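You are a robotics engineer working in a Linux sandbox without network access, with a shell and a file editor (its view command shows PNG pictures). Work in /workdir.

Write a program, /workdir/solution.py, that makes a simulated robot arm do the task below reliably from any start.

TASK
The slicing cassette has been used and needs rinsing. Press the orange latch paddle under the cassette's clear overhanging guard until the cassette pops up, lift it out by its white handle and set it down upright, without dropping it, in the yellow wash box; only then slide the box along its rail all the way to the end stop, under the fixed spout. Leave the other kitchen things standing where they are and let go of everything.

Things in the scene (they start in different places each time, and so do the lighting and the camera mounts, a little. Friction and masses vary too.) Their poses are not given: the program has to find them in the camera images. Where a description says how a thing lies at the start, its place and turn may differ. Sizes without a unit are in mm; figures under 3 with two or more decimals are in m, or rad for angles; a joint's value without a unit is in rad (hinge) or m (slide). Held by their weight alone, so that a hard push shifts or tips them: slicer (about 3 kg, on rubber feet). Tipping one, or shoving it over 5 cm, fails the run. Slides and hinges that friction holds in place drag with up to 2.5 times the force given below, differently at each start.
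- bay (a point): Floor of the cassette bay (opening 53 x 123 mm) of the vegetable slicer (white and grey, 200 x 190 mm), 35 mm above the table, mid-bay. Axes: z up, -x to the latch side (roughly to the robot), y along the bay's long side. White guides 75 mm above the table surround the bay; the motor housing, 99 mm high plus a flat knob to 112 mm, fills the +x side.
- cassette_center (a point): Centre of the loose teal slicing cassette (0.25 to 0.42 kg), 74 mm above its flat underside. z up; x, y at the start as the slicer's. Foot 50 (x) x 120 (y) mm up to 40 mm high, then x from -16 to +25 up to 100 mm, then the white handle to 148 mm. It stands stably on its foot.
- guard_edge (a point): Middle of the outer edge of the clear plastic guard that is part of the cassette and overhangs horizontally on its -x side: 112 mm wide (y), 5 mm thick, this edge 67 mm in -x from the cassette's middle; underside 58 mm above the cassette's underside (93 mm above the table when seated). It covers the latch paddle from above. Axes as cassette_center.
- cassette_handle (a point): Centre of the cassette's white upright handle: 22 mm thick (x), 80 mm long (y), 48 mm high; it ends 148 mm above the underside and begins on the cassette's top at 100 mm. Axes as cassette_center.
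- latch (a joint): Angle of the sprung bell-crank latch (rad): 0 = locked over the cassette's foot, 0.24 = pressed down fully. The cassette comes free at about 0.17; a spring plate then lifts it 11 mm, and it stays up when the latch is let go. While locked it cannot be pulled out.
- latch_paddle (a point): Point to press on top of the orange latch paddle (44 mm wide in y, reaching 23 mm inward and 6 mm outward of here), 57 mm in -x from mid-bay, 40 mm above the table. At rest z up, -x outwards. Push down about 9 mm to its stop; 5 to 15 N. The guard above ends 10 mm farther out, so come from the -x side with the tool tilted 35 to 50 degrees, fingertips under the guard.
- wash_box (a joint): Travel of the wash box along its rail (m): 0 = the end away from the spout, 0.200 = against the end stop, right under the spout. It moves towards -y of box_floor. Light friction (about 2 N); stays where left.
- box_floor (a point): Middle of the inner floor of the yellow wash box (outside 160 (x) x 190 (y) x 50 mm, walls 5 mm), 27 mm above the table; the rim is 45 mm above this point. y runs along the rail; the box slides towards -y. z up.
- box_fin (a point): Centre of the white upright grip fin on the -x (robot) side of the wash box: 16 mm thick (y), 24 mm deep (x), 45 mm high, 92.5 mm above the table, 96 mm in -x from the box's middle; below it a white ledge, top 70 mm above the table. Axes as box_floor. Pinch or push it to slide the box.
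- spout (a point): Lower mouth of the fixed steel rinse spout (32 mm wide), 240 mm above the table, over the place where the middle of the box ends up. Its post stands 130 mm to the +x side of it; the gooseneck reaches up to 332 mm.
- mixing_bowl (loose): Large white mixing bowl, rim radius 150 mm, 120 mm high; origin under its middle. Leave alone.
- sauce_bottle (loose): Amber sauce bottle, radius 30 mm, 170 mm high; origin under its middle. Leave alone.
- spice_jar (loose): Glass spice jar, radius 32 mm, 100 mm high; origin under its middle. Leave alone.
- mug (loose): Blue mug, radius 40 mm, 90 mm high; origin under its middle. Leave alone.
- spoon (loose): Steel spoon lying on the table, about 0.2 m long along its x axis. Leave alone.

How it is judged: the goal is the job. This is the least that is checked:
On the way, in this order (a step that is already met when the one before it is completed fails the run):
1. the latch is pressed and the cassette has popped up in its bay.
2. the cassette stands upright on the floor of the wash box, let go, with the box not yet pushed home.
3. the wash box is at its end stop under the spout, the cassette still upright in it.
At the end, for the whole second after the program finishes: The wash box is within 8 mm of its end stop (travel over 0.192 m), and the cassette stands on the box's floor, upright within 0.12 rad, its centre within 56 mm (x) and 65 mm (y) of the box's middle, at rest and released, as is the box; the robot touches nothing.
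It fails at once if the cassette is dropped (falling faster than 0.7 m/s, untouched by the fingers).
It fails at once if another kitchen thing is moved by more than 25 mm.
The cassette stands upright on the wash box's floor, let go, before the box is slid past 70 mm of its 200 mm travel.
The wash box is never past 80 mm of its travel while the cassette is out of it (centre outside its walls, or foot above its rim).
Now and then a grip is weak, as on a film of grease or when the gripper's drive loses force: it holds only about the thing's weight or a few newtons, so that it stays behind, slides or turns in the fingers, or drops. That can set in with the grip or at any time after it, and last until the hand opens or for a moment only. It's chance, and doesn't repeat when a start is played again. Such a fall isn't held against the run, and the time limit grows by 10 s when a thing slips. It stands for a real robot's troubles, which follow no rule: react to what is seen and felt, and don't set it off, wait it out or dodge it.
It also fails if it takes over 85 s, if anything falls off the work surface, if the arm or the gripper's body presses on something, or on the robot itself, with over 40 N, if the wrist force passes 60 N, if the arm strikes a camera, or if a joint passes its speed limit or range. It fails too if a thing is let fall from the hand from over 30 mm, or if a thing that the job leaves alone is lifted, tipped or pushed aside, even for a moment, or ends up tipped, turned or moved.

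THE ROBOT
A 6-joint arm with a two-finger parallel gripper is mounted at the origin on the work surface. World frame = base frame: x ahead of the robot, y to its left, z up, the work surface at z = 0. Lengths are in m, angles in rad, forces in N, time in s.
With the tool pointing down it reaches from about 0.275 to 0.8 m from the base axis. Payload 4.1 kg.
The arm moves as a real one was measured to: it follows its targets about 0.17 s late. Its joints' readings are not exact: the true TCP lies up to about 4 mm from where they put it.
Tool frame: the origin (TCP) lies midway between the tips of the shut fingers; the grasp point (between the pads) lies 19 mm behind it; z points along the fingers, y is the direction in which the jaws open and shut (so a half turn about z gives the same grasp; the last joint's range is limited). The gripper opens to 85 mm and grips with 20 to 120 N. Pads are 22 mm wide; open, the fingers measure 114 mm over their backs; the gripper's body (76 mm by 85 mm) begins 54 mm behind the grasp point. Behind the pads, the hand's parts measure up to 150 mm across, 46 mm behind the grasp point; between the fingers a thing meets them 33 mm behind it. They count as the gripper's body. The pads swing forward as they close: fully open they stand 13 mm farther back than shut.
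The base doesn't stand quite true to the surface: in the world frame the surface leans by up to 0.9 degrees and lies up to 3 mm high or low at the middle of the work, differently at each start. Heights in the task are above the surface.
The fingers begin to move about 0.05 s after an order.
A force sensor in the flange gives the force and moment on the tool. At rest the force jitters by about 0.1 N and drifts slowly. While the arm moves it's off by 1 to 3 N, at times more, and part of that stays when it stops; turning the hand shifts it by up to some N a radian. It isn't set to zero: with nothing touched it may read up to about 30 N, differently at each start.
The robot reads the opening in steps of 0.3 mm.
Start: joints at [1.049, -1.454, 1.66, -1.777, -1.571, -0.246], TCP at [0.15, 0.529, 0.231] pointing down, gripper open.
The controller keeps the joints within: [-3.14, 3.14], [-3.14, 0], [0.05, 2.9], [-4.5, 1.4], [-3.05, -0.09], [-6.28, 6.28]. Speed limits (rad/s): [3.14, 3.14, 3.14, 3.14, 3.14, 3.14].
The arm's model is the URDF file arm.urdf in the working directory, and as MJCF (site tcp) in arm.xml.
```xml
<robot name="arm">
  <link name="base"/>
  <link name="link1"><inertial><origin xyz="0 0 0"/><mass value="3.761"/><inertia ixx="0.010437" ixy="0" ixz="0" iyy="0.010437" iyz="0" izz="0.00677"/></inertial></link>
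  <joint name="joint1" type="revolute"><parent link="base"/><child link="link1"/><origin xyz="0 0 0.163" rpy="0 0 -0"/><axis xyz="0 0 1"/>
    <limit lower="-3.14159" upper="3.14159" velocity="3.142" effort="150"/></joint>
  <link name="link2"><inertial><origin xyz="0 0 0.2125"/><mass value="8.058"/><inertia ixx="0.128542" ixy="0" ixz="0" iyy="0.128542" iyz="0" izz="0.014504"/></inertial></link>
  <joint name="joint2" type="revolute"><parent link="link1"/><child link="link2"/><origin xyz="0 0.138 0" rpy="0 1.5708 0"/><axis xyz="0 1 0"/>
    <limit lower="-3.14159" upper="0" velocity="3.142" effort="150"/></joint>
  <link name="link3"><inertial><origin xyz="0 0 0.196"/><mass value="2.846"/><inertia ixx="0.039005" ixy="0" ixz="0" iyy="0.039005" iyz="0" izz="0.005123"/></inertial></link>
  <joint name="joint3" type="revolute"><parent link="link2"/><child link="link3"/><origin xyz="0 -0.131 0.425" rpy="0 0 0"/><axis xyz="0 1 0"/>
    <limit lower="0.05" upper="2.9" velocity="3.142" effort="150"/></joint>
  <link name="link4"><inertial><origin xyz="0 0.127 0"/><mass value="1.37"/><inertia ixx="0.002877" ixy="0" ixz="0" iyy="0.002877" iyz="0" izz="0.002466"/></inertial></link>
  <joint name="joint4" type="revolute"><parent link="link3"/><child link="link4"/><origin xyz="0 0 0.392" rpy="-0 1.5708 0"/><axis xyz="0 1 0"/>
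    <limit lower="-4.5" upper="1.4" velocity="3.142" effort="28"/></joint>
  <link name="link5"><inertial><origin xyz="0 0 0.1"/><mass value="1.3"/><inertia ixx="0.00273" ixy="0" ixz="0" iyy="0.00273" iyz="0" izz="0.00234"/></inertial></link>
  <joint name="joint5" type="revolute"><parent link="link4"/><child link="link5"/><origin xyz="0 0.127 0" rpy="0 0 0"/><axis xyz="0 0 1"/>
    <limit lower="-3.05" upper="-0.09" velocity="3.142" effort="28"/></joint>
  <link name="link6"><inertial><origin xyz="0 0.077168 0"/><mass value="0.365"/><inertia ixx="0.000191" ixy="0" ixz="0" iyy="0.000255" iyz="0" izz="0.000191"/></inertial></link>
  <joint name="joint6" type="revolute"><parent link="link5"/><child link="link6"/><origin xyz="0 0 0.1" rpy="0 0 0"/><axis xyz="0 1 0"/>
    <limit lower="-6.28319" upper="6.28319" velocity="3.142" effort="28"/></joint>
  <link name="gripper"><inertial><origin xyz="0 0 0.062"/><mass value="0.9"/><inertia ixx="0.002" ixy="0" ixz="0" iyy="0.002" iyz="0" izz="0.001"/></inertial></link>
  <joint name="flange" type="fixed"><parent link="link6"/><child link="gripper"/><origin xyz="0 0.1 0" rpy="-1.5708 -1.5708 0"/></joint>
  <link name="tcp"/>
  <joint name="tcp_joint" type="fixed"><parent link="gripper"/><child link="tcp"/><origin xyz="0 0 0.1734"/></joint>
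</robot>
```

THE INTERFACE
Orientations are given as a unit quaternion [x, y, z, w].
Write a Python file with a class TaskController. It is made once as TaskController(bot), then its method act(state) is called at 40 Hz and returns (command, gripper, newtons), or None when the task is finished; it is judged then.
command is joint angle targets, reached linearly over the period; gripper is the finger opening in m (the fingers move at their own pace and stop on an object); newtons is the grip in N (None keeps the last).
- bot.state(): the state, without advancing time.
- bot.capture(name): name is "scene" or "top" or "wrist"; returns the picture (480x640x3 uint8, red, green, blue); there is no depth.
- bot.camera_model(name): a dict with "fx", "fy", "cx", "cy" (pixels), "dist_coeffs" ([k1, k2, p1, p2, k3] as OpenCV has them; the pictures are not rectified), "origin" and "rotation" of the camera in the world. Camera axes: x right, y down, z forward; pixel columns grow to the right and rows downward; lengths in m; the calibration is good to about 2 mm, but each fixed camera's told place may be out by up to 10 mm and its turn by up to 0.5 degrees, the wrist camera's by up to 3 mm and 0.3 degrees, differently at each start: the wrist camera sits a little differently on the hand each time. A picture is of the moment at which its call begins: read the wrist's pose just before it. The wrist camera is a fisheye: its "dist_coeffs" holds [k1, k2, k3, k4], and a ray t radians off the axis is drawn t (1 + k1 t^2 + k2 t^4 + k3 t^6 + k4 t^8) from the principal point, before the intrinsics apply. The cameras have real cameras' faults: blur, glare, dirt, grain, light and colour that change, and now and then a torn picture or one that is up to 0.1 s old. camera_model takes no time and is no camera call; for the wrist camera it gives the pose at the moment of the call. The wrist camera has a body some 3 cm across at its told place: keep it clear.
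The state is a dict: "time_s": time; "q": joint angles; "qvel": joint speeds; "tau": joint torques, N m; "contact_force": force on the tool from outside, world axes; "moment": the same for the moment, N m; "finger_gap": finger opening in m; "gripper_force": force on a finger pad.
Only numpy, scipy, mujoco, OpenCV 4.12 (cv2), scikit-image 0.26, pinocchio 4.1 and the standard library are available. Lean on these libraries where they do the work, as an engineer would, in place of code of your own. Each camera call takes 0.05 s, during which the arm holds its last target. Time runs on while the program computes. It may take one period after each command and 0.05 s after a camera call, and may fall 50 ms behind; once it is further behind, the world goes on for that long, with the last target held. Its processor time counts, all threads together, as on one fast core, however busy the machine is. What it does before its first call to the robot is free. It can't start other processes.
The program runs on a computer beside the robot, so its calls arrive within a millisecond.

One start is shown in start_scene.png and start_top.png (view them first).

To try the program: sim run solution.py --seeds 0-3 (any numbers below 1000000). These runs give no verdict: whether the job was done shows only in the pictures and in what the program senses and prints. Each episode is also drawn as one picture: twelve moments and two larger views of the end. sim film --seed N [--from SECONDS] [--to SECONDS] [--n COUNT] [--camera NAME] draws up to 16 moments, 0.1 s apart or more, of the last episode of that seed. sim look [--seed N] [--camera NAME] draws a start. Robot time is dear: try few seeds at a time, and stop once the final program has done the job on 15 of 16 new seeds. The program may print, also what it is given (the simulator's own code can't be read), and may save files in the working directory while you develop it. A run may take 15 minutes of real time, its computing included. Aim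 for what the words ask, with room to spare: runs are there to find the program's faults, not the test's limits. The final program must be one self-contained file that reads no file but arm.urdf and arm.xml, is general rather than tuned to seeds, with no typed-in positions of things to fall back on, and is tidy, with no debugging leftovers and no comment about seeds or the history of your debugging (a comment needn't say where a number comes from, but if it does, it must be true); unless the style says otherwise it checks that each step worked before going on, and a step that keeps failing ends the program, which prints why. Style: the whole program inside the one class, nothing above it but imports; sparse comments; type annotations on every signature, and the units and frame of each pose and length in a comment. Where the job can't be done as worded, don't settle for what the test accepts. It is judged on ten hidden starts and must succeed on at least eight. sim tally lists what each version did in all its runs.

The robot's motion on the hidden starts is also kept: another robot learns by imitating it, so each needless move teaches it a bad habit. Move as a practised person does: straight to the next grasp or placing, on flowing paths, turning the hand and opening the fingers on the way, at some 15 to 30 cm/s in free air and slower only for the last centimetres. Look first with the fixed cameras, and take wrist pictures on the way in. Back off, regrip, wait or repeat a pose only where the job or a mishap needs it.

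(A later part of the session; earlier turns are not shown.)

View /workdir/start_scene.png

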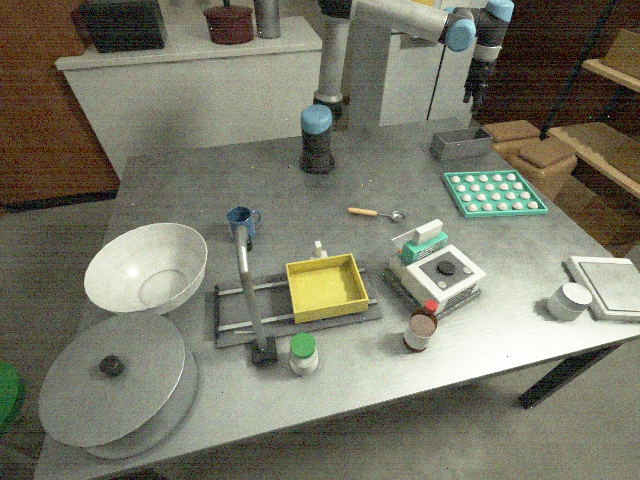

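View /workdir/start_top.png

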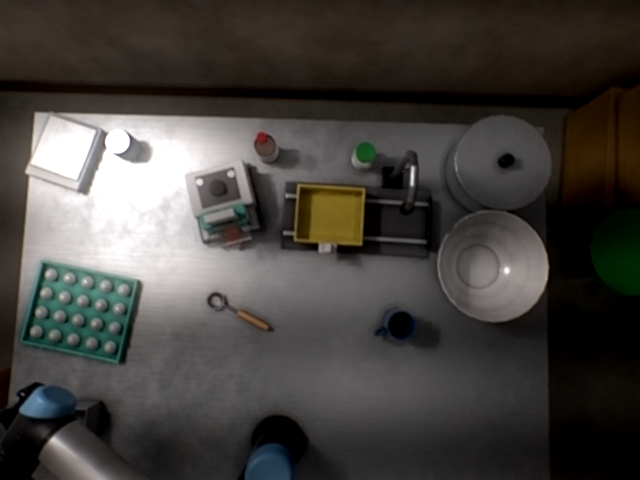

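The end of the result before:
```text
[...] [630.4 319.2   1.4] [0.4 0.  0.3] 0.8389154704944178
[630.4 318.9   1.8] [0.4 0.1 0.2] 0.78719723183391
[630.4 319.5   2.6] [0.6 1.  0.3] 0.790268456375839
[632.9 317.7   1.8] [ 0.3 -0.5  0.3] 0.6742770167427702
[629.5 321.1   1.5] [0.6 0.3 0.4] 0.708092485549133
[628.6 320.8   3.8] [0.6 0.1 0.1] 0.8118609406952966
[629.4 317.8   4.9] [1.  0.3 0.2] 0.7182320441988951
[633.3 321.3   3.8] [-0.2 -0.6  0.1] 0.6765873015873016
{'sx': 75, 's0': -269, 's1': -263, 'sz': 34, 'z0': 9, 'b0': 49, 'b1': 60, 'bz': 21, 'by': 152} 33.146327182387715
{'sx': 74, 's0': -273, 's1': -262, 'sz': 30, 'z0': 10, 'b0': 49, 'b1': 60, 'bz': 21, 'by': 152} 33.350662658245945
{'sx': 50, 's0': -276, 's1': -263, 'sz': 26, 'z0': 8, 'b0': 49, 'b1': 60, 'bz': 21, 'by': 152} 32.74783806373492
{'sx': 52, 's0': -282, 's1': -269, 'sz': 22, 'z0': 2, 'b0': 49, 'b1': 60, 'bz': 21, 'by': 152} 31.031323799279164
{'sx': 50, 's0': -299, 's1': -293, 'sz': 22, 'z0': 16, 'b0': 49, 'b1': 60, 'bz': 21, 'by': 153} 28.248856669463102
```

```bash
cd /workdir; python3 - <<'E'
v=open('dev/vis.py').read()
geo=v[v.index("    # ---- geometry"):v.index("    def mkview")]
vis=v[v.index("    def project"):v.index("    def locate")]
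head='''from collections import deque
from itertools import product
from types import SimpleNamespace
from typing import Any, Generator, Optional, Sequence

import cv2
import mujoco
import numpy as np
from scipy.ndimage import gaussian_filter1d
from scipy.spatial.transform import Rotation
from skimage.feature import peak_local_max


class TaskController:
    """Unlatches the slicing cassette, stands it in the wash box and slides the box under the spout.

    Poses are 4x4 matrices in m. Unless a comment says otherwise they are in the world frame,
    lengths are in m, angles in rad, forces in N and times in s.
    """

    WHITE, GREY, DARK, TEAL, ORANGE, YELLOW, RED, UNKNOWN = range(8)
    PALETTE = np.float32([[220, 220, 220], [110, 110, 110], [40, 40, 40], [80, 190, 170],
                          [230, 130, 70], [210, 195, 60], [200, 40, 45], [130, 130, 130]])
    # RGB to brightness and two colour-opponent channels.
    OPPONENT = np.float32([[0.33, 0.33, 0.33], [0.71, -0.71, 0.0], [0.41, 0.41, -0.82]])

    # Shapes as blocks (x0, x1, y0, y1, z0, z1, colour) in mm, each in its own frame.
    # Slicer frame: on the table under mid-bay.
    SLICER = [(-44, 156, -95, 95, 4, 20, GREY), (26.5, 151, -85, 85, 20, 97, WHITE),
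              (47, 137, -56, 56, 97, 98, GREY), (-39, 27, 61.5, 77, 20, 75, WHITE),
              (-39, 27, -77, -61.5, 20, 75, WHITE), (-39, -26.5, 32, 62, 20, 75, WHITE),
              (-39, -26.5, -62, -32, 20, 75, WHITE), (-63, -34, -22, 22, 32, 40, ORANGE),
              (-34, -28, -20, 20, 32, 83, ORANGE), (-34, -20, -20, 20, 76, 83, ORANGE)]
    # Cassette frame: in the middle of its underside.
    CASSETTE = [(-25, 25, -60, 60, 0, 40, TEAL), (-16, 25, -60, 60, 40, 100, TEAL),
                (-11, 11, -40, 40, 100, 148, WHITE), (-16.5, -16, -45, 45, 72, 92, GREY)]
    # Box frame: on the table under the middle of the box.
    BOX = [(-80, 80, -95, 95, 22, 27, YELLOW), (-80, -75, -95, 95, 22, 72, YELLOW),
           (75, 80, -95, 95, 22, 72, YELLOW), (-80, 80, -95, -90, 22, 72, YELLOW),
           (-80, 80, 90, 95, 22, 72, YELLOW), (-108, -84, -8, 8, 70, 115, WHITE),
           (-108, -80, -25, 25, 60, 70, WHITE)]
    # Rail frame: the box frame when the box is at the end stop.
    RAIL = [(-75, 75, -105, -95, 9, 32, DARK), (-61, -49, -95, 320, 20, 21, WHITE),
            (49, 61, -95, 320, 20, 21, WHITE)]

    PERIOD = 0.025
    LAG = 0.17
    BAY_FLOOR, POP, BOX_FLOOR = 0.035, 0.011, 0.027  # m, slicer and box frames, along z
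    GRIP_HEIGHT = 0.108  # m, TCP in the cassette frame, along z
    OPEN = 0.05  # m between the pads
    GRIP_FORCE = 60.0
    TRIES = 3

    class Failure(Exception):
        """A step that cannot be completed."""

    def __init__(self, bot: Any) -> None:
        cv2.setNumThreads(1)
        self.model = mujoco.MjModel.from_xml_path("arm.xml")
        self.data = mujoco.MjData(self.model)
        seated = [(*block[:4], block[4] + 35, block[5] + 35, block[6]) for block in self.CASSETTE]
        self.loaded_shape = self.shape(self.SLICER + seated)
        self.slicer_shape = self.shape(self.SLICER)
        self.cassette_shape = self.shape(self.CASSETTE, 0.004)
        self.box_shape = self.shape(self.BOX)
        self.rail_shape = self.shape(self.RAIL, 0.005)
        self.slicer = self.cassette = self.box = self.rail = np.eye(4)

        self.bot = bot
        self.state = bot.state()
        self.joints = np.array(self.state["q"])
        self.origin = self.goal = self.tool_pose(self.joints)
        self.strokes: list[SimpleNamespace] = []
        self.forces: deque = deque(maxlen=20)
        self.opening = self.state["finger_gap"]
        self.script = self.job()

    def act(self, state: dict) -> Optional[tuple[np.ndarray, float, float]]:
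        self.state = state
        self.forces.append(np.array(state["contact_force"]))
        try:
            ahead = next(self.script) or 0.0
        except StopIteration:
            return None
        except self.Failure as reason:
            print(f"Giving up: {reason}")
            return None
        step = self.solve(self.target(self.now() + self.PERIOD + ahead), self.joints) - self.joints
        self.joints = self.joints + step / max(1.0, np.abs(step).max() / 0.12)
        return self.joints, self.opening, self.GRIP_FORCE

    # ---- the job ----

    def job(self) -> Generator:
        yield from self.survey()
        yield from self.unlatch()
        yield from self.grasp()
        yield from self.carry()
        yield from self.slide()

    def survey(self) -> Generator:
        """Find the slicer, the box and the rail with the fixed cameras."""
        for _ in range(2 * self.TRIES):
            views = [self.look("top"), self.look("scene")]
            slicers = self.locate(views, self.loaded_shape, (self.TEAL, self.ORANGE), (-0.025, 0, 0.075))
            boxes = self.locate(views, self.box_shape, (self.YELLOW,), (0, 0, 0.05))
            if slicers and boxes:
                self.slicer = self.middle([pose for _, pose in slicers])
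                self.box = self.middle([pose for _, pose in boxes])
                self.rail = self.box @ self.pose((0, -self.way_left(boxes), 0))
                return
            yield
        raise self.Failure("the fixed cameras do not show the slicer and the wash box")

    def unlatch(self) -> Generator:
        """Press the paddle with the shut fingertips until the cassette is seen to have risen."""
        def tip(x: float, z: float) -> np.ndarray:
            """Tool pose with the TCP at x, z (m, slicer frame), leaning back to pass under the guard."""
            return self.slicer @ self.hand((x, 0, z), lean=0.85)

        self.opening = 0.0
        seconds = self.go(tip(-0.105, 0.075))
        sightings = []
        for remaining in (0.4 * seconds, 0.35, 0.15):
            yield from self.wait(remaining)
            yield from self.sight_slicer(sightings)
            self.go(tip(-0.105, 0.075), max(remaining, 0.3))
        self.go(tip(-0.051, 0.053), 0.7)
        for remaining in (0.5, 0.3, 0.1):
            yield from self.wait(remaining)
            yield from self.sight_slicer(sightings)
            self.go(tip(-0.051, 0.053), max(remaining - 0.05, 0.15))
        rest = self.resting_force()
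        self.go(tip(-0.051, 0.037), 0.9)
        while self.remaining() > -self.LAG and self.forces[-1][2] - rest[2] < 20:
            yield
        self.halt()
        self.go(tip(-0.056, 0.052), 0.3)
        yield from self.wait(0.15)
        self.go(tip(-0.105, 0.065), 0.5)
        view = yield from self.glance()
        self.cassette, share = self.fit(view, self.cassette_shape, self.slicer @ self.pose((0, 0, 0.041)),
                                        (0.002, 0.002, 0.006, 0.01, 0.02, 0.01), [(self.slicer_shape, self.slicer)])

    def sight_slicer(self, sightings: list[np.ndarray]) -> Generator:
        """Update the slicer's pose from a wrist picture; the median outvotes a stale or torn one."""
        view = yield from self.glance()
        doubt = 0.006 if sightings else 0.01
        pose, share = self.fit(view, self.loaded_shape, self.slicer, (doubt, doubt, 0.005, 0.008, 0.008, 0.02))
        if share > 0.45:
            sightings.append(pose)
            self.slicer = self.middle(sightings[-3:])

    def grasp(self) -> Generator:
        def over(x: float, z: float) -> np.ndarray:
            return self.cassette @ self.hand((x, 0, z), spin=np.pi / 2)

        yield from self.wait(0.3)
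        self.go(over(-0.08, 0.168), 1.1)
        yield from self.wait(0.7)
        self.opening = self.OPEN
        yield from self.wait(0.4)
        self.go(over(0, 0.168), 0.65)
        for remaining in (0.1,):
            yield from self.wait(remaining)
        self.go(over(0, self.GRIP_HEIGHT), 0.7)
        for remaining in (0.5, 0.3):
            yield from self.wait(remaining)
            view = yield from self.glance()
            self.cassette, share = self.fit(view, self.cassette_shape, self.cassette,
                                        (0.003, 0.003, 0.003, 0.005, 0.005, 0.01), [(self.slicer_shape, self.slicer)])
            self.go(over(0, self.GRIP_HEIGHT), remaining - 0.05)
        yield from self.wait(-0.05)
        self.opening = 0.0
        yield from self.wait(-0.5)

    def carry(self) -> Generator:
        view = yield from self.glance()
        self.cassette, share = self.fit(view, self.cassette_shape, self.cassette,
                                        (0.003, 0.003, 0.003, 0.005, 0.005, 0.01), [(self.slicer_shape, self.slicer)])
        held = np.linalg.inv(view.tool) @ self.cassette
        self.go(self.pose((0, 0, 0.075)) @ self.goal, 0.8)
        yield from self.wait(0.35)
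        view = yield from self.glance()
        self.fit(view, self.cassette_shape, view.tool @ held, (0.001, 0.003, 0.01, 0.05, 0.005, 0.005), [(self.slicer_shape, self.slicer)])
        yield from self.wait(0.2)
        def at(z):
            return self.box @ self.hand((0.008, 0.005, z + self.GRIP_HEIGHT), spin=np.pi / 2)
        self.go(at(0.12))
        for remaining in (0.9, 0.5):
            yield from self.wait(remaining)
            view = yield from self.glance()
            self.cassette, share = self.fit(view, self.cassette_shape, view.tool @ held, (0.001, 0.003, 0.01, 0.05, 0.005, 0.005))
            self.box, share = self.fit(view, self.box_shape, self.box, (0.008, 0.008, 0.004, 0.008, 0.008, 0.015), [(self.cassette_shape, self.cassette)])
        self.go(at(0.034), 0.9)
        yield from self.wait(0.15)
        yield from self.feel(-self.box[:3, 2], 0.015, 6)
        self.opening = self.OPEN
        yield from self.wait(-0.2)
        view = yield from self.glance()
        self.cassette, share = self.fit(view, self.cassette_shape, view.tool @ held, (0.003, 0.003, 0.005, 0.03, 0.03, 0.02), [(self.box_shape, self.box)])
        self.box, share = self.fit(view, self.box_shape, self.box, (0.005, 0.005, 0.004, 0.008, 0.008, 0.015), [(self.cassette_shape, self.cassette)])

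    def slide(self) -> Generator:
        def at(x, y, z, lean=0.25):
            return self.box @ self.hand((x, y, z), lean, np.pi / 2)
        self.go(at(0.008, 0.02, 0.195, 0), 0.5)
        yield from self.wait(0.15)
        self.go(at(-0.098, 0.035, 0.19), 0.65)
        yield from self.wait(0.4)
        self.opening = 0.0
        yield from self.wait(0.3)
        self.go(at(-0.096, 0.032, 0.092), 0.7)
        yield from self.wait(0.2)
        self.go(at(-0.096, 0.019 - self.left + 0.008, 0.092), 1.5)
        yield from self.wait(0.15)
        yield from self.feel(-self.box[:3, 1], 0.03, 8)
        self.go(self.pose(0.02 * self.box[:3, 1]) @ self.goal, 0.35)
        yield from self.wait(0.2)
        self.go(self.goal @ self.pose((0, 0, -0.05)), 0.5)
        yield from self.wait(-self.LAG)

    # ---- motion ----

    def now(self) -> float:
        return self.bot.state()["time_s"]

    def tool_pose(self, joints: np.ndarray) -> np.ndarray:
        """World pose of the TCP (m) at joint angles (rad)."""
        self.data.qpos[:] = joints
        mujoco.mj_kinematics(self.model, self.data)
        pose = self.pose(self.data.site("tcp").xpos)
        pose[:3, :3] = self.data.site("tcp").xmat.reshape(3, 3)
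        return pose

    def solve(self, pose: np.ndarray, joints: np.ndarray) -> np.ndarray:
        """Joint angles (rad) close to `joints` that put the TCP at the world pose (m)."""
        jacobian = np.zeros((6, 6))
        for _ in range(3):
            error = self.difference(pose, self.tool_pose(joints))
            mujoco.mj_comPos(self.model, self.data)
            mujoco.mj_jacSite(self.model, self.data, jacobian[:3], jacobian[3:], self.model.site("tcp").id)
            joints = joints + jacobian.T @ np.linalg.solve(jacobian @ jacobian.T + 1e-5 * np.eye(6), error)
        return np.clip(joints, *self.model.jnt_range.T)

    def hand(self, xyz: Sequence[float], lean: float = 0.0, spin: float = 0.0) -> np.ndarray:
        """Tool pose at xyz (m, a thing's frame): pointing down, spun on its axis, leaning to -x (rad)."""
        return self.pose(xyz, Rotation.from_euler("YXZ", (-lean, np.pi, spin)).as_rotvec())

    def go(self, goal: np.ndarray, seconds: Optional[float] = None, steady: bool = False) -> float:
        """Start a stroke to a world pose (m). Strokes add up, so overlapping ones round their corner."""
        step = self.difference(goal, self.goal)
        if seconds is None:
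            seconds = max(0.5, 0.2 + np.linalg.norm(step[:3]) / 0.22, np.linalg.norm(step[3:]) / 1.2)
        self.strokes.append(SimpleNamespace(start=self.now(), seconds=seconds, step=step, steady=steady))
        self.goal = goal
        self.finish = max(stroke.start + stroke.seconds for stroke in self.strokes)
        return seconds

    def target(self, time: float) -> np.ndarray:
        """World pose (m) that the strokes ask for at a time."""
        pose = self.origin
        for stroke in list(self.strokes):
            done = min((time - stroke.start) / stroke.seconds, 1.0)
            pose = self.stepped(pose, stroke.step * (done if stroke.steady else (1 - np.cos(np.pi * done)) / 2))
            if done == 1.0 and stroke is self.strokes[0]:
                self.origin = pose
                self.strokes.pop(0)
        return pose

    def remaining(self) -> float:
        """Time until the strokes end; negative afterwards."""
        return self.finish - self.now()

    def wait(self, remaining: float = 0.0) -> Generator:
        while self.remaining() > remaining:
            yield

    def halt(self) -> None:
        """Drop the strokes and hold the place where the arm is."""
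        self.strokes.clear()
        self.origin = self.goal = self.tool_pose(self.state["q"])
        self.finish = self.now()

    def resting_force(self) -> np.ndarray:
        """The sensor's reading (N, world axes) over the last half second, as its zero."""
        return np.median(self.forces, axis=0)

    def feel(self, direction: np.ndarray, distance: float, newtons: float) -> Generator:
        """Creep up to `distance` m along a world direction; return whether something stopped the hand."""
        self.go(self.pose(distance * direction) @ self.goal, distance / 0.02, steady=True)
        while self.remaining() > -self.LAG:
            yield
            if (self.resting_force() - self.forces[-1]) @ direction > newtons:
                self.halt()
                return True
        return False

'''
extra='''    def middle(self, poses: Sequence[np.ndarray]) -> np.ndarray:
        """Median of nearby poses (m, any one frame)."""
        return self.stepped(poses[0], np.median([self.difference(pose, poses[0]) for pose in poses], axis=0))

    # ---- vision ----

    def look(self, name: str) -> SimpleNamespace:
        """A picture with its lens, and the world poses (m) of the camera and the tool."""
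        model, state = self.bot.camera_model(name), self.bot.state()
        image = cv2.transform(self.bot.capture(name).astype(np.float32), self.OPPONENT)
        tool = self.tool_pose(state["q"])
        return SimpleNamespace(
            image=image, fisheye=name == "wrist", distortion=np.array(model["dist_coeffs"], float),
            matrix=np.array([[model["fx"], 0, model["cx"]], [0, model["fy"], model["cy"]], [0, 0, 1]]),
            frame=self.pose(model["origin"], Rotation.from_quat(model["rotation"]).as_rotvec()),
            tool=tool, hand=[(self.hand_shape(state["finger_gap"]), tool)])

    def glance(self) -> Generator:
        """Wrist picture on the move; the target held meanwhile is sent ahead so the arm keeps its pace."""
        yield self.PERIOD
        return self.look("wrist")

    def hand_shape(self, gap: float) -> SimpleNamespace:
        """The gripper (m, tool frame) with its pads `gap` m apart."""
        inner, outer = gap / 2, gap / 2 + 0.0145
        low = [(-0.011, inner, -0.05), (-0.011, -outer, -0.05), (-0.018, -0.07, -0.11), (-0.038, -0.043, -0.17)]
        high = [(0.011, outer, 0), (0.011, -inner, 0), (0.018, 0.07, -0.05), (0.038, 0.043, -0.073)]
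        return SimpleNamespace(low=np.array(low), high=np.array(high), colour=np.full(4, self.DARK))

'''
tail='''    def locate(self, views: Sequence[SimpleNamespace], shape: SimpleNamespace, colours: Sequence[int],
               anchor: Sequence[float]) -> list[tuple]:
        """(view, world pose) for each view that shows a thing standing on the table.

        `anchor` (m, own frame) is where its colours meet.
        """
        stances = [self.pose(turn=(0, 0, yaw)) for yaw in np.linspace(-1.05, 1.05, 15)]
        for view in views:
            tints = [cv2.GaussianBlur(self.tint(view, colour), (0, 0), 20 / len(colours)) for colour in colours]
            for row, column in peak_local_max(np.prod(tints, axis=0), min_distance=15, num_peaks=4):
                guess = self.search(view, shape, (column, row), anchor, stances)[0]
                guess, share = self.fit(view, shape, guess, (0.005, 0.005, 0.0005, 0.002, 0.002, 0.07))
                if share > 0.3:
                    fits = [(other, *self.fit(other, shape, guess, (0.012, 0.012, 0.0005, 0.002, 0.002, 0.03)))
                            for other in views]
                    if max(share for *_, share in fits) > 0.5:
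                        return [(other, pose) for other, pose, share in fits if share > 0.45]
        return []

    def way_left(self, boxes: Sequence[tuple]) -> float:
        """Distance (m, box frame, along -y) to the end stop, from (view, box pose) pairs."""
        ways, votes = np.arange(0.12, 0.205, 0.001), 0.0
        for view, box in boxes:
            outline = self.outline(view, self.rail_shape, box @ self.pose((0, -0.17, 0)), [(self.box_shape, box)])
            if outline is not None:
                points, normals, change = outline
                slid = points - ways[:, None, None] * (0, 1, 0)
                strength = self.edge_strength(view, self.project(view, self.transform(box, slid))[0],
                                              np.tile(normals, (len(ways), 1)), np.tile(change, (len(ways), 1)),
                                              np.arange(-2.0, 3.0))
                votes += np.sqrt(strength[:, 2]).reshape(len(ways), -1).sum(axis=1)
        self.left = ways[np.argmax(votes)]
        return ways[np.argmax(votes)]
'''
open('solution.py','w').write(head+geo.replace("    # ---- vision ----\n\n","")+extra+vis+tail)
E
cat >> dev/u.py <<'E'
import sys;sys.path.insert(0,'/workdir')
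class Fake:
    def __init__(s,d): s.d=d
    def state(s): return s.d['state']
    def camera_model(s,n): return s.d[n][1]
    def capture(s,n): return s.d[n][0][0]
E
cat > dev/t3.py <<'E'
from u import *;from solution import TaskController as T;import time
for s in range(24):
    v=T(Fake(load(s)));t=time.process_time();n=len(list(v.survey()));t=time.process_time()-t
    vs=[v.look('top'),v.look('scene')];b=v.locate(vs,v.box_shape,(v.YELLOW,),(0,0,.05))
    o=[]
    for w in vs:
        red=cv2.GaussianBlur(v.tint(w,v.RED)*w.image[...,1],(0,0),2);red[:100]=0;o.append(v.on_level(w,cv2.minMaxLoc(red)[3],.165)[:2])
    L=np.linspace(v.slicer[:2,3],v.box[:2,3],50)
    print(s,n,ps(v.slicer),ps(v.box),'%.2f'%t,[round(v.way_left(x),3).item() for x in ([b[0]],[b[-1]],b)],np.round(o,3).ravel(),np.linalg.norm(L-o[0],axis=1).min().round(3))
E
OMP_NUM_THREADS=1 python3 dev/t3.py
cat > dev/tail.py <<'E'

import pickle, time
Base=TaskController
def ps(p): return '%s %s'%((p[:3,3]*1e3).round(1),np.degrees(Rotation.from_matrix(p[:3,:3]).as_rotvec()).round(1))
np.set_printoptions(suppress=True,linewidth=200)
class Spy:
    def __init__(s,b): s.b=b;s.pics=[];s.state=b.state;s.camera_model=b.camera_model
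    def capture(s,n):
        m,st=s.b.camera_model(n),s.b.state();im=s.b.capture(n);s.pics.append((n,im,m,st));return im
class TaskController(Base):
    def __init__(s,bot):
        super().__init__(Spy(bot));s.log=[];s.fits=[];s.key='%.5f'%bot.camera_model('top')['origin'][0];s.rng=np.random.default_rng(int(float(s.key)*1e5));s.dropat=s.rng.uniform(*DROP) if DROP else None;s.tg=None
    def fit(s,view,shape,guess,spread,others=()):
        p,q=super().fit(view,shape,guess,spread,others)
        s.fits.append((view.idx,[k for k,v in vars(s).items() if v is shape][0],guess,p,q));return p,q
    def look(s,n):
        v=super().look(n);v.idx=len(s.bot.pics)-1;return v
    def act(s,st):
        r=super().act(st)
        g=s.script;names=[]
        while g is not None and g.gi_frame: names.append(g.gi_code.co_name);g=g.gi_yieldfrom
        if r is None:
            pickle.dump(dict(log=s.log,pics=s.bot.pics,fits=s.fits,slicer=s.slicer,box=s.box,cassette=s.cassette),open('data/r_%s.pkl'%s.key,'wb'));print('data/r_%s.pkl'%s.key)
        else:
            s.log.append((st,r,'/'.join(names[1:])))
            if s.dropat is not None:
                if s.tg is None and st['gripper_force']>20 and st['finger_gap']>.015: s.tg=st['time_s']
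                if s.tg and 0<st['time_s']-s.tg-s.dropat<DUR: r=(r[0],0.027,20)
        return r
E
cat > dev/run.sh <<'E'
cd /workdir; (cat solution.py; echo "DROP=${2:-None};DUR=${3:-0.35}"; cat dev/tail.py) > dev/logged.py; sim run dev/logged.py --seeds $1 > dev/last.log
python3 - <<'P'
import re,os
t=open('dev/last.log').read()
for blk in re.split(r'(?m)^(?=seed \d+:)',t):
    m=re.search(r'seed (\d+):.*?(data/r_\S+pkl)',blk,re.S)
    if m: os.rename(m[2],f'data/r{m[1]}.pkl')
print(re.sub(r'(?m)^.*(data/r_|printed:).*\n','',t).replace("(forces smoothed over 0.04 s; joint_speed as a share of its limit)",""))
P
E
cat > dev/show.py <<'E'
from u import *;from solution import TaskController as T
d=pickle.load(open(f'data/r{sys.argv[1]}.pkl','rb'));v=T(Fake(load(0)));mode=sys.argv[2]
def view(i):
    n,im,m,st=d['pics'][i];v.bot=Fake({n:([im],m),'state':st});w=v.look(n);w.raw=im;return w
def speed(st): return np.linalg.norm(v.tool_pose(st['q']+st['qvel']*1e-3)[:3,3]-v.tool_pose(st['q'])[:3,3])*1e6
if 'f' in mode:
  for i,n,g,p,q in d['fits']:
    st=d['pics'][i][3];print(i,d['pics'][i][0],'%.2f v=%3d'%(st['time_s'],speed(st)),n[:-6],ps(p),'%.2f'%q,('inhand '+str((np.linalg.inv(p)@v.tool_pose(st['q']))[:3,3].round(4)*1e3)) if n[0]=='c' else '')
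if 'p' in mode:
    ims=[]
    for i in range(2,len(d['pics'])):
        b={}
        for j,n,g,p,q in d['fits']:
            if j==i and (n not in b or q>b[n][1]): b[n]=(p,q)
        ims.append(draw(v,view(i),[(getattr(v,n),p) for n,(p,q) in b.items()],160,1.5,(330,200)))
    sheet(ims,4)
if 'l' in mode:
    f0=d['log'][0][0]['contact_force'];a,b,k=map(float,sys.argv[3:6])
    for st,r,n in d['log'][::int(k)]:
        if a<=st['time_s']<=b: print('%.2f'%st['time_s'],(np.linalg.inv(d['slicer'])@v.tool_pose(st['q']))[:3,3].round(4)*1e3,'v%d'%speed(st),(st['contact_force']-f0).round(1),'%.1f %.0f'%(st['finger_gap']*1e3,st['gripper_force']),n)
E
bash dev/run.sh 0; python3 dev/show.py 0 fpl 2.5 30 3
```

```text
0 0 [632.5 328.3  -0. ] [ 0.  -0.   0.2] [605.7  21.    0.1] [ 0.   0.  -6.8] 0.19 [0.17, 0.178, 0.173] [ 0.787 -0.066  0.766 -0.065] 0.201
1 0 [632.  260.5  -0.1] [ 0.  -0.  21.8] [ 509.7 -111.1    0. ] [ 0.  -0.   2.5] 0.17 [0.2, 0.204, 0.203] [ 0.772 -0.059  0.788 -0.076] 0.233
2 0 [659.8 221.6   0. ] [ 0.  -0.  27.2] [545.6 -81.7   0. ] [0.  0.  6.5] 0.18 [0.186, 0.188, 0.187] [ 0.857 -0.031  0.843 -0.028] 0.274
3 0 [572.4 292.1  -0. ] [-0.  -0.  24.1] [525.6 -52.4   0. ] [ 0.   0.  -4.8] 0.17 [0.178, 0.178, 0.178] [0.77  0.055 0.767 0.064] 0.228
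4 0 [650.4 255.3   0. ] [-0.  -0.   9.9] [643.8 -29.1   0.1] [ 0.   0.  -5.9] 0.18 [0.189, 0.196, 0.19] [ 0.804 -0.084  0.802 -0.08 ] 0.169
5 0 [630.4 324.2  -0. ] [ 0.  -0.  22.9] [632.1 -36.8   0. ] [ 0.   0.  -6.4] 0.16 [0.201, 0.204, 0.203] [ 0.809 -0.091  0.811 -0.094] 0.185
6 0 [610.3 262.9  -0. ] [-0.  -0.  21.2] [574.9 -37.7   0. ] [ 0.   0.  -5.5] 0.17 [0.196, 0.197, 0.196] [ 0.717 -0.04   0.72  -0.034] 0.141
7 0 [635.1 310.9   0. ] [-0.  -0.   6.7] [589.3 -42.3   0. ] [-0.   0.  -2.8] 0.16 [0.195, 0.201, 0.197] [ 0.79  -0.071  0.784 -0.062] 0.203
8 0 [596.  304.3  -0. ] [-0.  -0.  22.1] [549.5 -78.8  -0. ] [ 0.  -0.  -3.3] 0.16 [0.201, 0.199, 0.2] [0.743 0.046 0.753 0.048] 0.177
9 0 [610.6 315.7  -0. ] [ 0.  -0.  24.3] [533.4  26.9  -0. ] [ 0.   0.  -5.3] 0.17 [0.202, 0.204, 0.203] [ 0.765 -0.077  0.748 -0.077] 0.254
10 0 [601.3 165.5  -0. ] [ 0.   0.  18.1] [ 605.6 -147.9    0. ] [0.  0.  2.4] 0.17 [0.171, 0.172, 0.172] [0.812 0.054 0.812 0.065] 0.209
11 0 [482.3 188.6  -0.1] [-0.  -0.   1.3] [ 581.5 -124.7   -0. ] [ 0.  -0.   0.2] 0.24 [0.179, 0.177, 0.178] [0.777 0.066 0.784 0.06 ] 0.244
12 0 [552.2 413.1  -0.1] [-0.  -0.   5.5] [626.1  35.4  -0. ] [0.  0.  0.4] 0.17 [0.199, 0.201, 0.201] [0.781 0.085 0.784 0.079] 0.161
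13 0 [558.9 330.8  -0.1] [ 0.  -0.   7.6] [570.  -19.6   0. ] [0. 0. 4.] 0.17 [0.204, 0.204, 0.204] [0.83  0.092 0.816 0.086] 0.263
14 0 [602.6 236.5  -0. ] [ 0.  -0.  24.1] [ 588.8 -134.3    0. ] [ 0.   0.  -0.7] 0.17 [0.204, 0.204, 0.204] [0.807 0.06  0.804 0.057] 0.211
15 0 [650.9 267.   -0. ] [-0.  -0.   2.2] [673.6 -33.7  -0. ] [ 0.  -0.   4.9] 0.16 [0.177, 0.179, 0.178] [ 0.834 -0.05   0.832 -0.056] 0.161
16 0 [569.  174.1  -0. ] [-0.  -0.  26.9] [ 514.  -132.4   -0. ] [ 0.  -0.   5.2] 0.17 [0.193, 0.191, 0.192] [0.805 0.001 0.816 0.013] 0.262
17 0 [639.6 186.6  -0. ] [ 0.  -0.  26.1] [ 595.1 -142.     0. ] [0.  0.  0.2] 0.17 [0.168, 0.169, 0.169] [ 0.795 -0.075  0.806 -0.083] 0.189
18 0 [652.1 136.7   0. ] [-0.   0.  11.7] [ 522.4 -193.    -0. ] [ 0.  -0.   3.3] 0.17 [0.187, 0.191, 0.189] [ 0.793 -0.101  0.798 -0.103] 0.218
19 0 [656.3 213.5  -0. ] [-0.  -0.  12.7] [ 570.2 -147.1    0. ] [0.  0.  5.2] 0.16 [0.165, 0.169, 0.166] [0.766 0.07  0.752 0.064] 0.14
20 0 [520.9 251.2  -0. ] [-0. -0. 15.] [570.2 -89.2   0. ] [ 0.   0.  -3.5] 0.17 [0.195, 0.196, 0.195] [ 0.773 -0.048  0.774 -0.044] 0.206
21 0 [525.7 327.9  -0. ] [-0.  -0.   1.9] [588.3  13.4   0.1] [-0.   0.   2.1] 0.18 [0.161, 0.173, 0.163] [0.781 0.067 0.767 0.063] 0.2
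22 0 [549.8 299.3  -0. ] [-0.  -0.  18.2] [691.7  30.6   0. ] [ 0.  -0.  -6.6] 0.18 [0.187, 0.186, 0.186] [0.883 0.168 0.877 0.175] 0.233
23 0 [623. 245.  -0.] [-0.  -0.   2.7] [538.1 -34.4   0. ] [ 0.   0.  -2.3] 0.18 [0.204, 0.204, 0.204] [ 0.776 -0.07   0.769 -0.057] 0.238
seed 0: ran (15.59 s, 0.12 s of it while the program computed)
  peaks : {'wrist_N': 49.85, 'joint_speed': 0.83}
seed 0 drawn, picture: /workdir/pics/film_28_0.png
1 run

0 top 0.00 v=  0 loaded [645.4 325.8  -0. ] [ 0.  -0.  -0.3] 0.70 
0 top 0.00 v=  0 loaded [645.3 325.6  -0. ] [ 0.  -0.  -0.2] 0.70 
1 scene 0.05 v=  0 loaded [619.7 331.3   0. ] [-0.  -0.   0.5] 0.57 
0 top 0.00 v=  0 box [615.8  18.6   0. ] [-0.   0.  -6.9] 0.96 
0 top 0.00 v=  0 box [615.6  18.6   0.1] [-0.   0.  -6.8] 0.95 
1 scene 0.05 v=  0 box [596.1  23.4   0. ] [ 0.   0.  -6.8] 0.78 
2 wrist 1.62 v=309 loaded [632.2 314.6  -0.6] [ 0.1 -0.1 -0.3] 0.77 
3 wrist 2.27 v=167 loaded [630.6 318.5   1.8] [ 0.3 -0.1  0.2] 0.77 
4 wrist 2.54 v= 49 loaded [630.6 318.9   1.8] [ 0.4  0.1 -0.2] 0.80 
5 wrist 2.82 v= 42 loaded [630.7 318.8   1.9] [ 0.2  0.1 -0.2] 0.78 
6 wrist 3.04 v=116 loaded [630.9 319.    1.8] [ 0.3  0.1 -0.2] 0.72 
7 wrist 3.29 v= 78 loaded [633.1 319.1   1.4] [ 0.3  0.  -0. ] 0.73 
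8 wrist 4.54 v= 42 cassette [630.8 319.1  48.4] [ 0.5 -0.1  0. ] 0.73 inhand [-51.3   0.1  -5. ]
9 wrist 6.24 v= 55 cassette [633.8 322.4  48.9] [ 0.4 -0.1  0.2] 0.65 inhand [ -5.8  -3.5 164.5]
10 wrist 6.47 v=121 cassette [633.7 322.4  48.8] [ 0.4 -0.1  0.2] 0.64 inhand [ -2.9  -3.1 144.9]
11 wrist 7.29 v=  0 cassette [633.7 322.6  49.1] [ 0.4 -0.1  0.2] 0.58 inhand [ -0.3  -0.1 107.7]
12 wrist 7.84 v=134 cassette [633.6 322.3  76.6] [ 0.2 -0.   0.2] 0.60 inhand [ -0.3  -0.5 108.9]
13 wrist 8.67 v=262 cassette [629.1 240.5 121.2] [-0.  -0.  -1.8] 0.76 inhand [ -0.4  -0.5 109.1]
13 wrist 8.67 v=262 box [607.2  17.    1.9] [ 0.1  0.  -7. ] 0.98 
14 wrist 9.07 v=279 cassette [621.8 125.7 121.5] [ 0.1 -0.  -4.5] 0.78 inhand [ -0.3   0.  107.4]
14 wrist 9.07 v=279 box [607.5  15.8   1.3] [-0.   0.  -7.2] 0.90 
15 wrist 10.67 v=  2 cassette [619.2  18.5  29.5] [-0.4 -0.5 -8. ] 0.65 inhand [ -2.5   0.2 106. ]
15 wrist 10.67 v=  2 box [607.8  17.4   0.7] [ 0.   0.  -7.2] 0.73 
2.62 [-105.8   -1.7   73.4] v20 [ 4.8 -7.5  6.4] 0.0 0 unlatch/wait
2.69 [-105.    -2.4   73.3] v10 [ 4.3 -7.6  6.5] 0.0 0 unlatch/wait
2.77 [-103.8   -2.3   73.2] v24 [ 4.3 -7.2  6.5] 0.0 0 unlatch/wait
2.89 [-97.9  -1.4  71.3] v70 [ 4.7 -8.   6.9] 0.0 0 unlatch/wait
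2.97 [-92.3  -0.9  69.3] v96 [ 4.  -7.3  7.3] 0.0 0 unlatch/wait
3.04 [-84.7  -0.5  66.4] v116 [ 4.2 -7.3  7.4] 0.0 0 unlatch/wait
3.17 [-70.9  -0.3  60.9] v109 [ 4.2 -7.6  6.3] 0.0 0 unlatch/wait
3.24 [-63.7  -0.3  57.9] v96 [ 4.8 -7.9  6.8] 0.0 0 unlatch/wait
3.37 [-55.2  -0.2  54.7] v45 [ 4.6 -8.4  6.6] 0.0 0 unlatch
3.44 [-53.   -0.2  53.7] v21 [ 4.4 -7.7  6.8] 0.0 0 unlatch
3.52 [-51.9  -0.1  53.1] v12 [ 4.2 -7.4  6.7] 0.0 0 unlatch
3.59 [-51.4  -0.   52.4] v12 [ 4.2 -7.3  6.7] 0.0 0 unlatch
3.67 [-51.2  -0.   51.4] v15 [ 4.4 -7.7  6.7] 0.0 0 unlatch
3.74 [-51.   -0.   50.1] v20 [ 4.3 -7.7  6.7] 0.0 0 unlatch
3.82 [-51.   -0.   48.5] v15 [ 4.  -8.   9.8] 0.0 2 unlatch
3.89 [-50.9   0.1  47. ] v22 [-1.9 -8.8 13.2] -0.0 3 unlatch
3.97 [-51.    0.1  45.1] v26 [-3.6 -8.9 13.8] -0.0 4 unlatch
4.04 [-51.1   0.2  43.1] v26 [-6.3 -8.7 14.9] -0.0 5 unlatch
4.12 [-51.1   0.2  41.3] v24 [-6.4 -9.3 14.2] -0.0 5 unlatch
4.19 [-51.2   0.3  39.7] v9 [-9.5 -9.3 17.7] -0.0 7 unlatch
4.27 [-51.    0.3  39.3] v3 [-14.9 -10.6  25. ] -0.0 11 unlatch
4.34 [-50.9   0.4  39.2] v1 [-14.9 -10.7  27. ] -0.0 12 unlatch/wait
4.42 [-50.8   0.5  39.3] v5 [-13.7 -10.6  25.2] -0.0 11 unlatch/wait
4.49 [-51.2   0.4  40. ] v17 [ 0.6 -8.7 12.3] -0.0 4 unlatch/wait
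4.62 [-53.1   0.2  44.8] v51 [ 4.1 -7.9  7.1] -0.0 0 grasp/wait
4.69 [-56.1   0.1  48.3] v75 [ 5.3 -8.   6.7] 0.0 0 grasp/wait
4.77 [-61.7   0.   51.9] v103 [ 4.9 -8.3  6.6] 0.0 0 grasp/wait
4.84 [-69.9  -0.   55.2] v132 [ 5.  -8.   6.3] 0.0 0 grasp/wait
4.92 [-79.5  -0.   59.6] v146 [ 5.1 -8.1  6. ] 0.0 0 grasp/wait
4.99 [-88.3   0.1  66.1] v144 [ 4.9 -8.5  5.8] 0.0 0 grasp/wait
5.07 [-94.4   0.4  74.5] v134 [ 3.9 -9.7  4.4] 0.0 0 grasp/wait
5.14 [-96.6   0.9  84.4] v144 [  2.7 -10.5   3.2] 0.0 0 grasp/wait
5.22 [-95.8   1.3  96. ] v169 [  5.4 -11.5   4.9] 2.4 0 grasp/wait
5.29 [-93.6   1.9 109.4] v192 [  5.1 -12.1   3.9] 13.3 0 grasp/wait
5.37 [-90.9   2.2 124.2] v207 [  4.2 -12.6   4.1] 24.7 0 grasp/wait
5.44 [-88.3   2.1 139.8] v212 [  3.7 -13.7   3.8] 35.8 0 grasp/wait
5.52 [-86.1   1.7 155.4] v206 [  2.6 -15.8   4. ] 46.9 0 grasp/wait
5.59 [-83.5   1.2 170.2] v195 [  1.2 -15.2   2.7] 49.9 0 grasp/wait
5.67 [-78.4   0.8 183.7] v189 [  2.1 -16.3   2.4] 49.9 0 grasp/wait
5.74 [-70.2   0.5 195.2] v189 [  0.7 -17.3   1.9] 49.9 0 grasp/wait
5.82 [-59.    0.3 204. ] v191 [ -0.  -17.8   1.2] 49.9 0 grasp/wait
5.89 [-46.    0.1 209.8] v187 [ -0.4 -18.3   1.1] 49.9 0 grasp/wait
5.97 [-32.8  -0.  212.6] v172 [  0.1 -17.3   1.2] 49.9 0 grasp/wait
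6.04 [-20.8  -0.1 213.8] v145 [ -0.1 -17.5   0.3] 49.9 0 grasp/wait
6.12 [-11.4  -0.1 214.2] v102 [ -0.4 -17.   -0. ] 49.9 0 grasp/wait
6.19 [ -5.6  -0.1 213.3] v59 [ -0.5 -17.6   0.3] 49.9 0 grasp/wait
6.32 [ -1.8  -0.1 206.6] v80 [ -1.2 -17.3   0.3] 49.9 0 grasp/wait
6.39 [ -1.    0.  200.3] v99 [ -0.9 -17.5   0.6] 49.9 0 grasp/wait
6.47 [ -0.6   0.2 191.9] v121 [ -1.6 -17.3   0.3] 49.9 0 grasp/wait
6.59 [  0.3   1.  176.4] v111 [ -1.2 -17.3  -0.2] 49.9 0 grasp/wait
6.67 [  0.9   1.7 168.5] v99 [ -0.4 -17.1  -0.4] 49.9 0 grasp/wait
6.74 [  1.5   2.4 162.1] v70 [ -1.2 -17.   -0.3] 49.9 0 grasp/wait
6.82 [  2.    2.9 158.2] v37 [ -0.9 -17.1  -0.7] 49.9 0 grasp/wait
6.89 [  2.2   3.2 156.3] v16 [ -0.9 -17.    0.4] 49.9 0 grasp/wait
6.97 [  2.3   3.4 155.5] v7 [ -1.2 -17.1  -0. ] 40.4 0 grasp/wait
7.04 [  2.4   3.4 155.2] v2 [ -1. -17.   0.] 29.3 0 grasp/wait
7.12 [  2.1   3.5 155. ] v2 [ -4.1 -17.2   2.4] 21.4 61 grasp/wait
7.19 [  2.2   3.5 155.1] v0 [ -4.4 -17.5   2.5] 21.4 61 grasp/wait
7.27 [  2.2   3.5 155.1] v0 [ -4.8 -17.5   2.4] 21.4 61 carry/glance
7.39 [  2.2   3.5 155.1] v0 [ -4.5 -17.6   2.5] 21.4 61 carry/wait
7.47 [  2.1   3.5 155.2] v4 [ -3.1 -17.4  -0.9] 21.4 60 carry/wait
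7.54 [  2.    3.4 156.3] v27 [ -0.4 -16.2  -6.5] 21.4 60 carry/wait
7.62 [  2.1   3.4 159.8] v65 [ -0.4 -16.9  -6.8] 21.4 60 carry/wait
7.69 [  2.1   3.4 165.9] v95 [ -0.8 -16.8  -6.5] 21.4 60 carry/wait
7.77 [  2.1   3.5 174.1] v120 [ -1.1 -16.8  -6.5] 21.4 60 carry/wait
7.84 [  2.2   3.6 183.7] v134 [ -1.1 -16.9  -6.1] 21.4 60 carry/wait
7.97 [  2.2   3.8 201.1] v125 [ -2.  -17.   -4.6] 21.4 60 carry/wait
8.04 [  2.3   3.7 210.4] v121 [ -0.2 -16.4  -4.3] 21.4 60 carry/wait
8.12 [  2.4   3.2 218.4] v93 [ -1.2 -16.4  -3.5] 21.4 60 carry/wait
8.19 [  2.2   0.8 224. ] v74 [ -0.8 -15.9  -3.4] 21.4 60 carry/wait
8.27 [  1.8  -4.2 227. ] v90 [ -0.9 -15.8  -4. ] 21.4 60 carry/wait
8.34 [  1.3 -12.2 228.4] v126 [ -1.2 -16.2  -3.3] 21.4 60 carry/wait
8.42 [  0.7 -23.2 228.9] v165 [ -1.3 -16.1  -3.7] 21.4 60 carry/wait
8.49 [ -0.1 -36.8 229.1] v200 [ -1.2 -15.7  -3.8] 21.4 60 carry/wait
8.57 [ -1.  -53.  229.1] v229 [ -0.5 -16.5  -4.7] 21.4 60 carry/wait
8.64 [ -2.  -71.2 229. ] v256 [ -1.2 -17.3  -4.2] 21.4 60 carry/glance
8.77 [  -3.9 -105.8  228.9] v257 [ -0.1 -17.6  -4.4] 21.4 60 carry/wait
8.84 [  -5.2 -126.5  228.7] v293 [ -1.7 -16.3  -4.5] 21.4 60 carry/wait
8.92 [  -6.5 -148.7  228.6] v297 [ -1.9 -16.9  -3.5] 21.4 60 carry/wait
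8.99 [  -7.8 -170.8  228.4] v292 [ -1.8 -17.7  -3.2] 21.4 60 carry/wait
9.07 [  -9.1 -192.2  228.2] v279 [ -2.1 -17.9  -3.8] 21.4 60 carry/wait
9.19 [ -11.3 -225.2  227.9] v233 [ -1.6 -17.5  -4.1] 21.4 60 carry/wait
9.27 [ -12.3 -242.4  227.4] v220 [ -1.3 -17.3  -3.5] 21.4 60 carry/wait
9.34 [ -13.3 -257.8  225.2] v194 [ -1.2 -17.3  -3.6] 21.4 60 carry/wait
9.42 [ -14.  -270.7  221. ] v169 [ -1.9 -18.   -3.1] 21.4 60 carry/wait
9.49 [ -14.5 -280.8  214.6] v151 [ -2.5 -17.6  -3.2] 21.4 60 carry/wait
9.57 [ -14.8 -287.9  206.4] v142 [ -1.9 -18.   -3.3] 21.4 60 carry/wait
9.64 [ -14.9 -292.1  196.7] v141 [ -1.1 -18.6  -3.2] 21.4 60 carry/wait
9.72 [ -14.8 -294.4  186.2] v142 [ -2.4 -17.4  -4.2] 21.4 60 carry/wait
9.79 [ -14.7 -295.8  175.8] v138 [ -2.3 -16.8  -4. ] 21.4 60 carry/wait
9.87 [ -14.5 -296.7  165.9] v125 [ -2.3 -17.2  -4.6] 21.4 60 carry/wait
9.94 [ -14.5 -297.4  157.4] v103 [ -2.1 -16.8  -4.8] 21.4 60 carry/feel
10.02 [ -14.4 -297.8  150.4] v83 [ -2.6 -16.7  -4.8] 21.4 60 carry/feel
10.09 [ -14.3 -298.2  145.2] v55 [ -1.8 -16.9  -4.1] 21.4 60 carry/feel
10.17 [ -14.3 -298.3  141.8] v36 [ -2.1 -16.8  -4.3] 21.4 60 carry/feel
10.24 [ -14.3 -298.4  139.5] v27 [ -2.2 -16.9  -3.7] 21.4 60 carry/feel
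10.32 [ -14.2 -298.4  137.6] v22 [ -2.1 -17.5  -3.8] 21.4 60 carry/feel
10.39 [ -14.2 -298.4  136. ] v20 [ -2.1 -16.8  -4.3] 21.4 60 carry/feel
10.47 [ -13.9 -298.6  135.1] v5 [ -3.9 -18.5  11.8] 21.4 62 carry/wait
10.54 [ -14.1 -298.5  134.8] v3 [ -2.1 -16.9  -0. ] 30.9 0 carry/wait
10.62 [ -14.2 -298.5  135.1] v4 [ -2.1 -17.    0.4] 42.0 0 carry/wait
10.74 [ -14.2 -298.5  135.4] v1 [ -1.9 -17.2   0.2] 49.9 0 slide/wait
10.82 [ -14.3 -298.3  135.6] v8 [ -2.1 -17.3  -0.2] 49.9 0 slide/wait
10.89 [ -14.3 -297.8  137.6] v50 [ -1.9 -17.6  -0.9] 49.9 0 slide/wait
10.97 [ -14.1 -296.2  143.3] v106 [ -1.7 -17.3  -1.4] 49.9 0 slide/wait
11.04 [ -13.6 -293.6  152.7] v152 [ -1.8 -17.8  -0.6] 49.9 0 slide/wait
11.12 [ -12.9 -290.4  164.6] v170 [ -2.5 -17.8  -0.7] 49.9 0 slide/wait
11.19 [ -12.9 -287.   176.5] v153 [ -1.8 -16.8  -0.1] 49.9 0 slide/wait
11.27 [ -15.7 -283.6  185.6] v125 [ -0.9 -17.2   1. ] 49.9 0 slide/wait
11.34 [ -23.2 -280.   190.7] v146 [ -0.7 -16.9   0.2] 49.9 0 slide/wait
11.42 [ -35.1 -276.1  192.7] v194 [ -0.7 -18.5  -0.8] 47.7 0 slide/wait
11.49 [ -50.4 -271.6  193.2] v227 [ -1.4 -16.8  -1.2] 36.9 0 slide/wait
11.57 [ -67.2 -266.9  192.5] v233 [ -2.1 -17.    0.3] 25.5 0 slide/wait
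11.64 [ -83.4 -262.6  189.2] v219 [ -2.5 -17.5   2.2] 14.1 0 slide/wait
11.72 [ -96.8 -259.1  182.1] v198 [ -3.  -17.5   1.3] 3.0 0 slide/wait
11.79 [-105.8 -257.   171.3] v187 [ -3.3 -17.1   0.8] 0.0 0 slide/wait
11.87 [-110.4 -256.3  157.6] v197 [ -3.4 -17.1   0.4] 0.0 0 slide/wait
11.94 [-112.2 -256.3  142.7] v205 [ -1.5 -17.3   0.2] 0.0 0 slide/wait
12.02 [-112.9 -256.7  127.6] v194 [ -2.  -17.9  -0.6] 0.0 0 slide/wait
12.09 [-113.4 -257.5  114.1] v162 [ -1.3 -16.7  -0.4] 0.0 0 slide/wait
12.17 [-113.7 -259.4  103.7] v118 [ -2.  -16.9  -1.3] 0.0 0 slide/wait
12.24 [-114.3 -262.8   97.4] v81 [ -1.8 -16.2  -0.4] 0.0 0 slide/wait
12.32 [-114.9 -268.    94.5] v85 [ -1.5 -16.2  -0.3] 0.0 0 slide/wait
12.39 [-115.6 -274.9   93.3] v100 [ -2.5 -13.2   1.4] 0.0 1 slide/wait
12.47 [-116.5 -283.5   92.9] v127 [ -2.3 -12.7   3.2] 0.0 2 slide/wait
12.54 [-117.7 -293.7   92.8] v146 [ -2.  -13.    3.4] -0.0 2 slide/wait
12.62 [-119.  -305.2   92.8] v162 [ -1.8 -13.3   2.8] -0.0 2 slide/wait
12.69 [-120.5 -317.7   92.7] v173 [ -0.2 -13.7   0.4] -0.0 2 slide/wait
12.77 [-122.1 -330.9   92.8] v181 [  1.1 -13.8  -0.9] -0.0 2 slide/wait
12.84 [-123.7 -344.5   92.8] v183 [  0.7 -13.9  -0.6] -0.0 2 slide/wait
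12.92 [-125.4 -358.1   92.8] v182 [  1.  -14.6  -1.4] -0.0 2 slide/wait
12.99 [-127.1 -371.5   92.8] v176 [  0.8 -14.8  -1.1] -0.0 2 slide/wait
13.07 [-128.7 -384.2   92.9] v164 [  1.3 -13.9  -1.1] -0.0 1 slide/wait
13.14 [-130.2 -396.    92.9] v151 [  1.  -15.3  -1.2] -0.0 1 slide/wait
13.22 [-131.5 -406.6   93. ] v132 [  0.5 -14.9  -1. ] -0.0 1 slide/wait
13.29 [-132.7 -415.7   93. ] v110 [  0.5 -15.   -1.4] -0.0 1 slide/wait
13.37 [-133.6 -423.1   93.1] v88 [  0.4 -14.9  -1.2] -0.0 1 slide/feel
13.44 [-134.4 -428.9   93.1] v15 [ -0.9 -12.3   0. ] -0.0 7 slide/feel
13.52 [-134.5 -429.9   93. ] v1 [-10.7  37.   25.2] 0.0 27 slide/wait
13.59 [-134.4 -429.1   93.1] v4 [-4.4  8.6 10.6] 0.0 13 slide/wait
13.67 [-134.2 -428.    93.1] v34 [ -1.7 -17.8   0.1] 0.0 0 slide/wait
13.74 [-133.9 -423.6   93.4] v72 [ -1.7 -17.6  -0.3] 0.0 0 slide/wait
13.82 [-134.  -418.1   95.8] v88 [ -1.9 -17.6  -1. ] 0.0 0 slide/wait
13.89 [-134.9 -413.6  101.5] v109 [ -1.6 -16.7  -1. ] 0.0 0 slide/wait
13.97 [-136.6 -411.   110. ] v131 [ -2.2 -16.9   0.3] 0.0 0 slide/wait
14.04 [-138.8 -409.7  119.8] v135 [ -2.  -16.7   0.1] 0.0 0 slide/wait
14.12 [-140.9 -409.   128.9] v111 [ -1.7 -17.2   0.7] 0.0 0 slide/wait
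14.19 [-142.5 -408.6  135.4] v67 [ -1.9 -17.3   0.6] 0.0 0 slide/wait
14.27 [-143.5 -408.3  138.8] v30 [ -2.2 -17.4   0.2] 0.0 0 slide/wait
```

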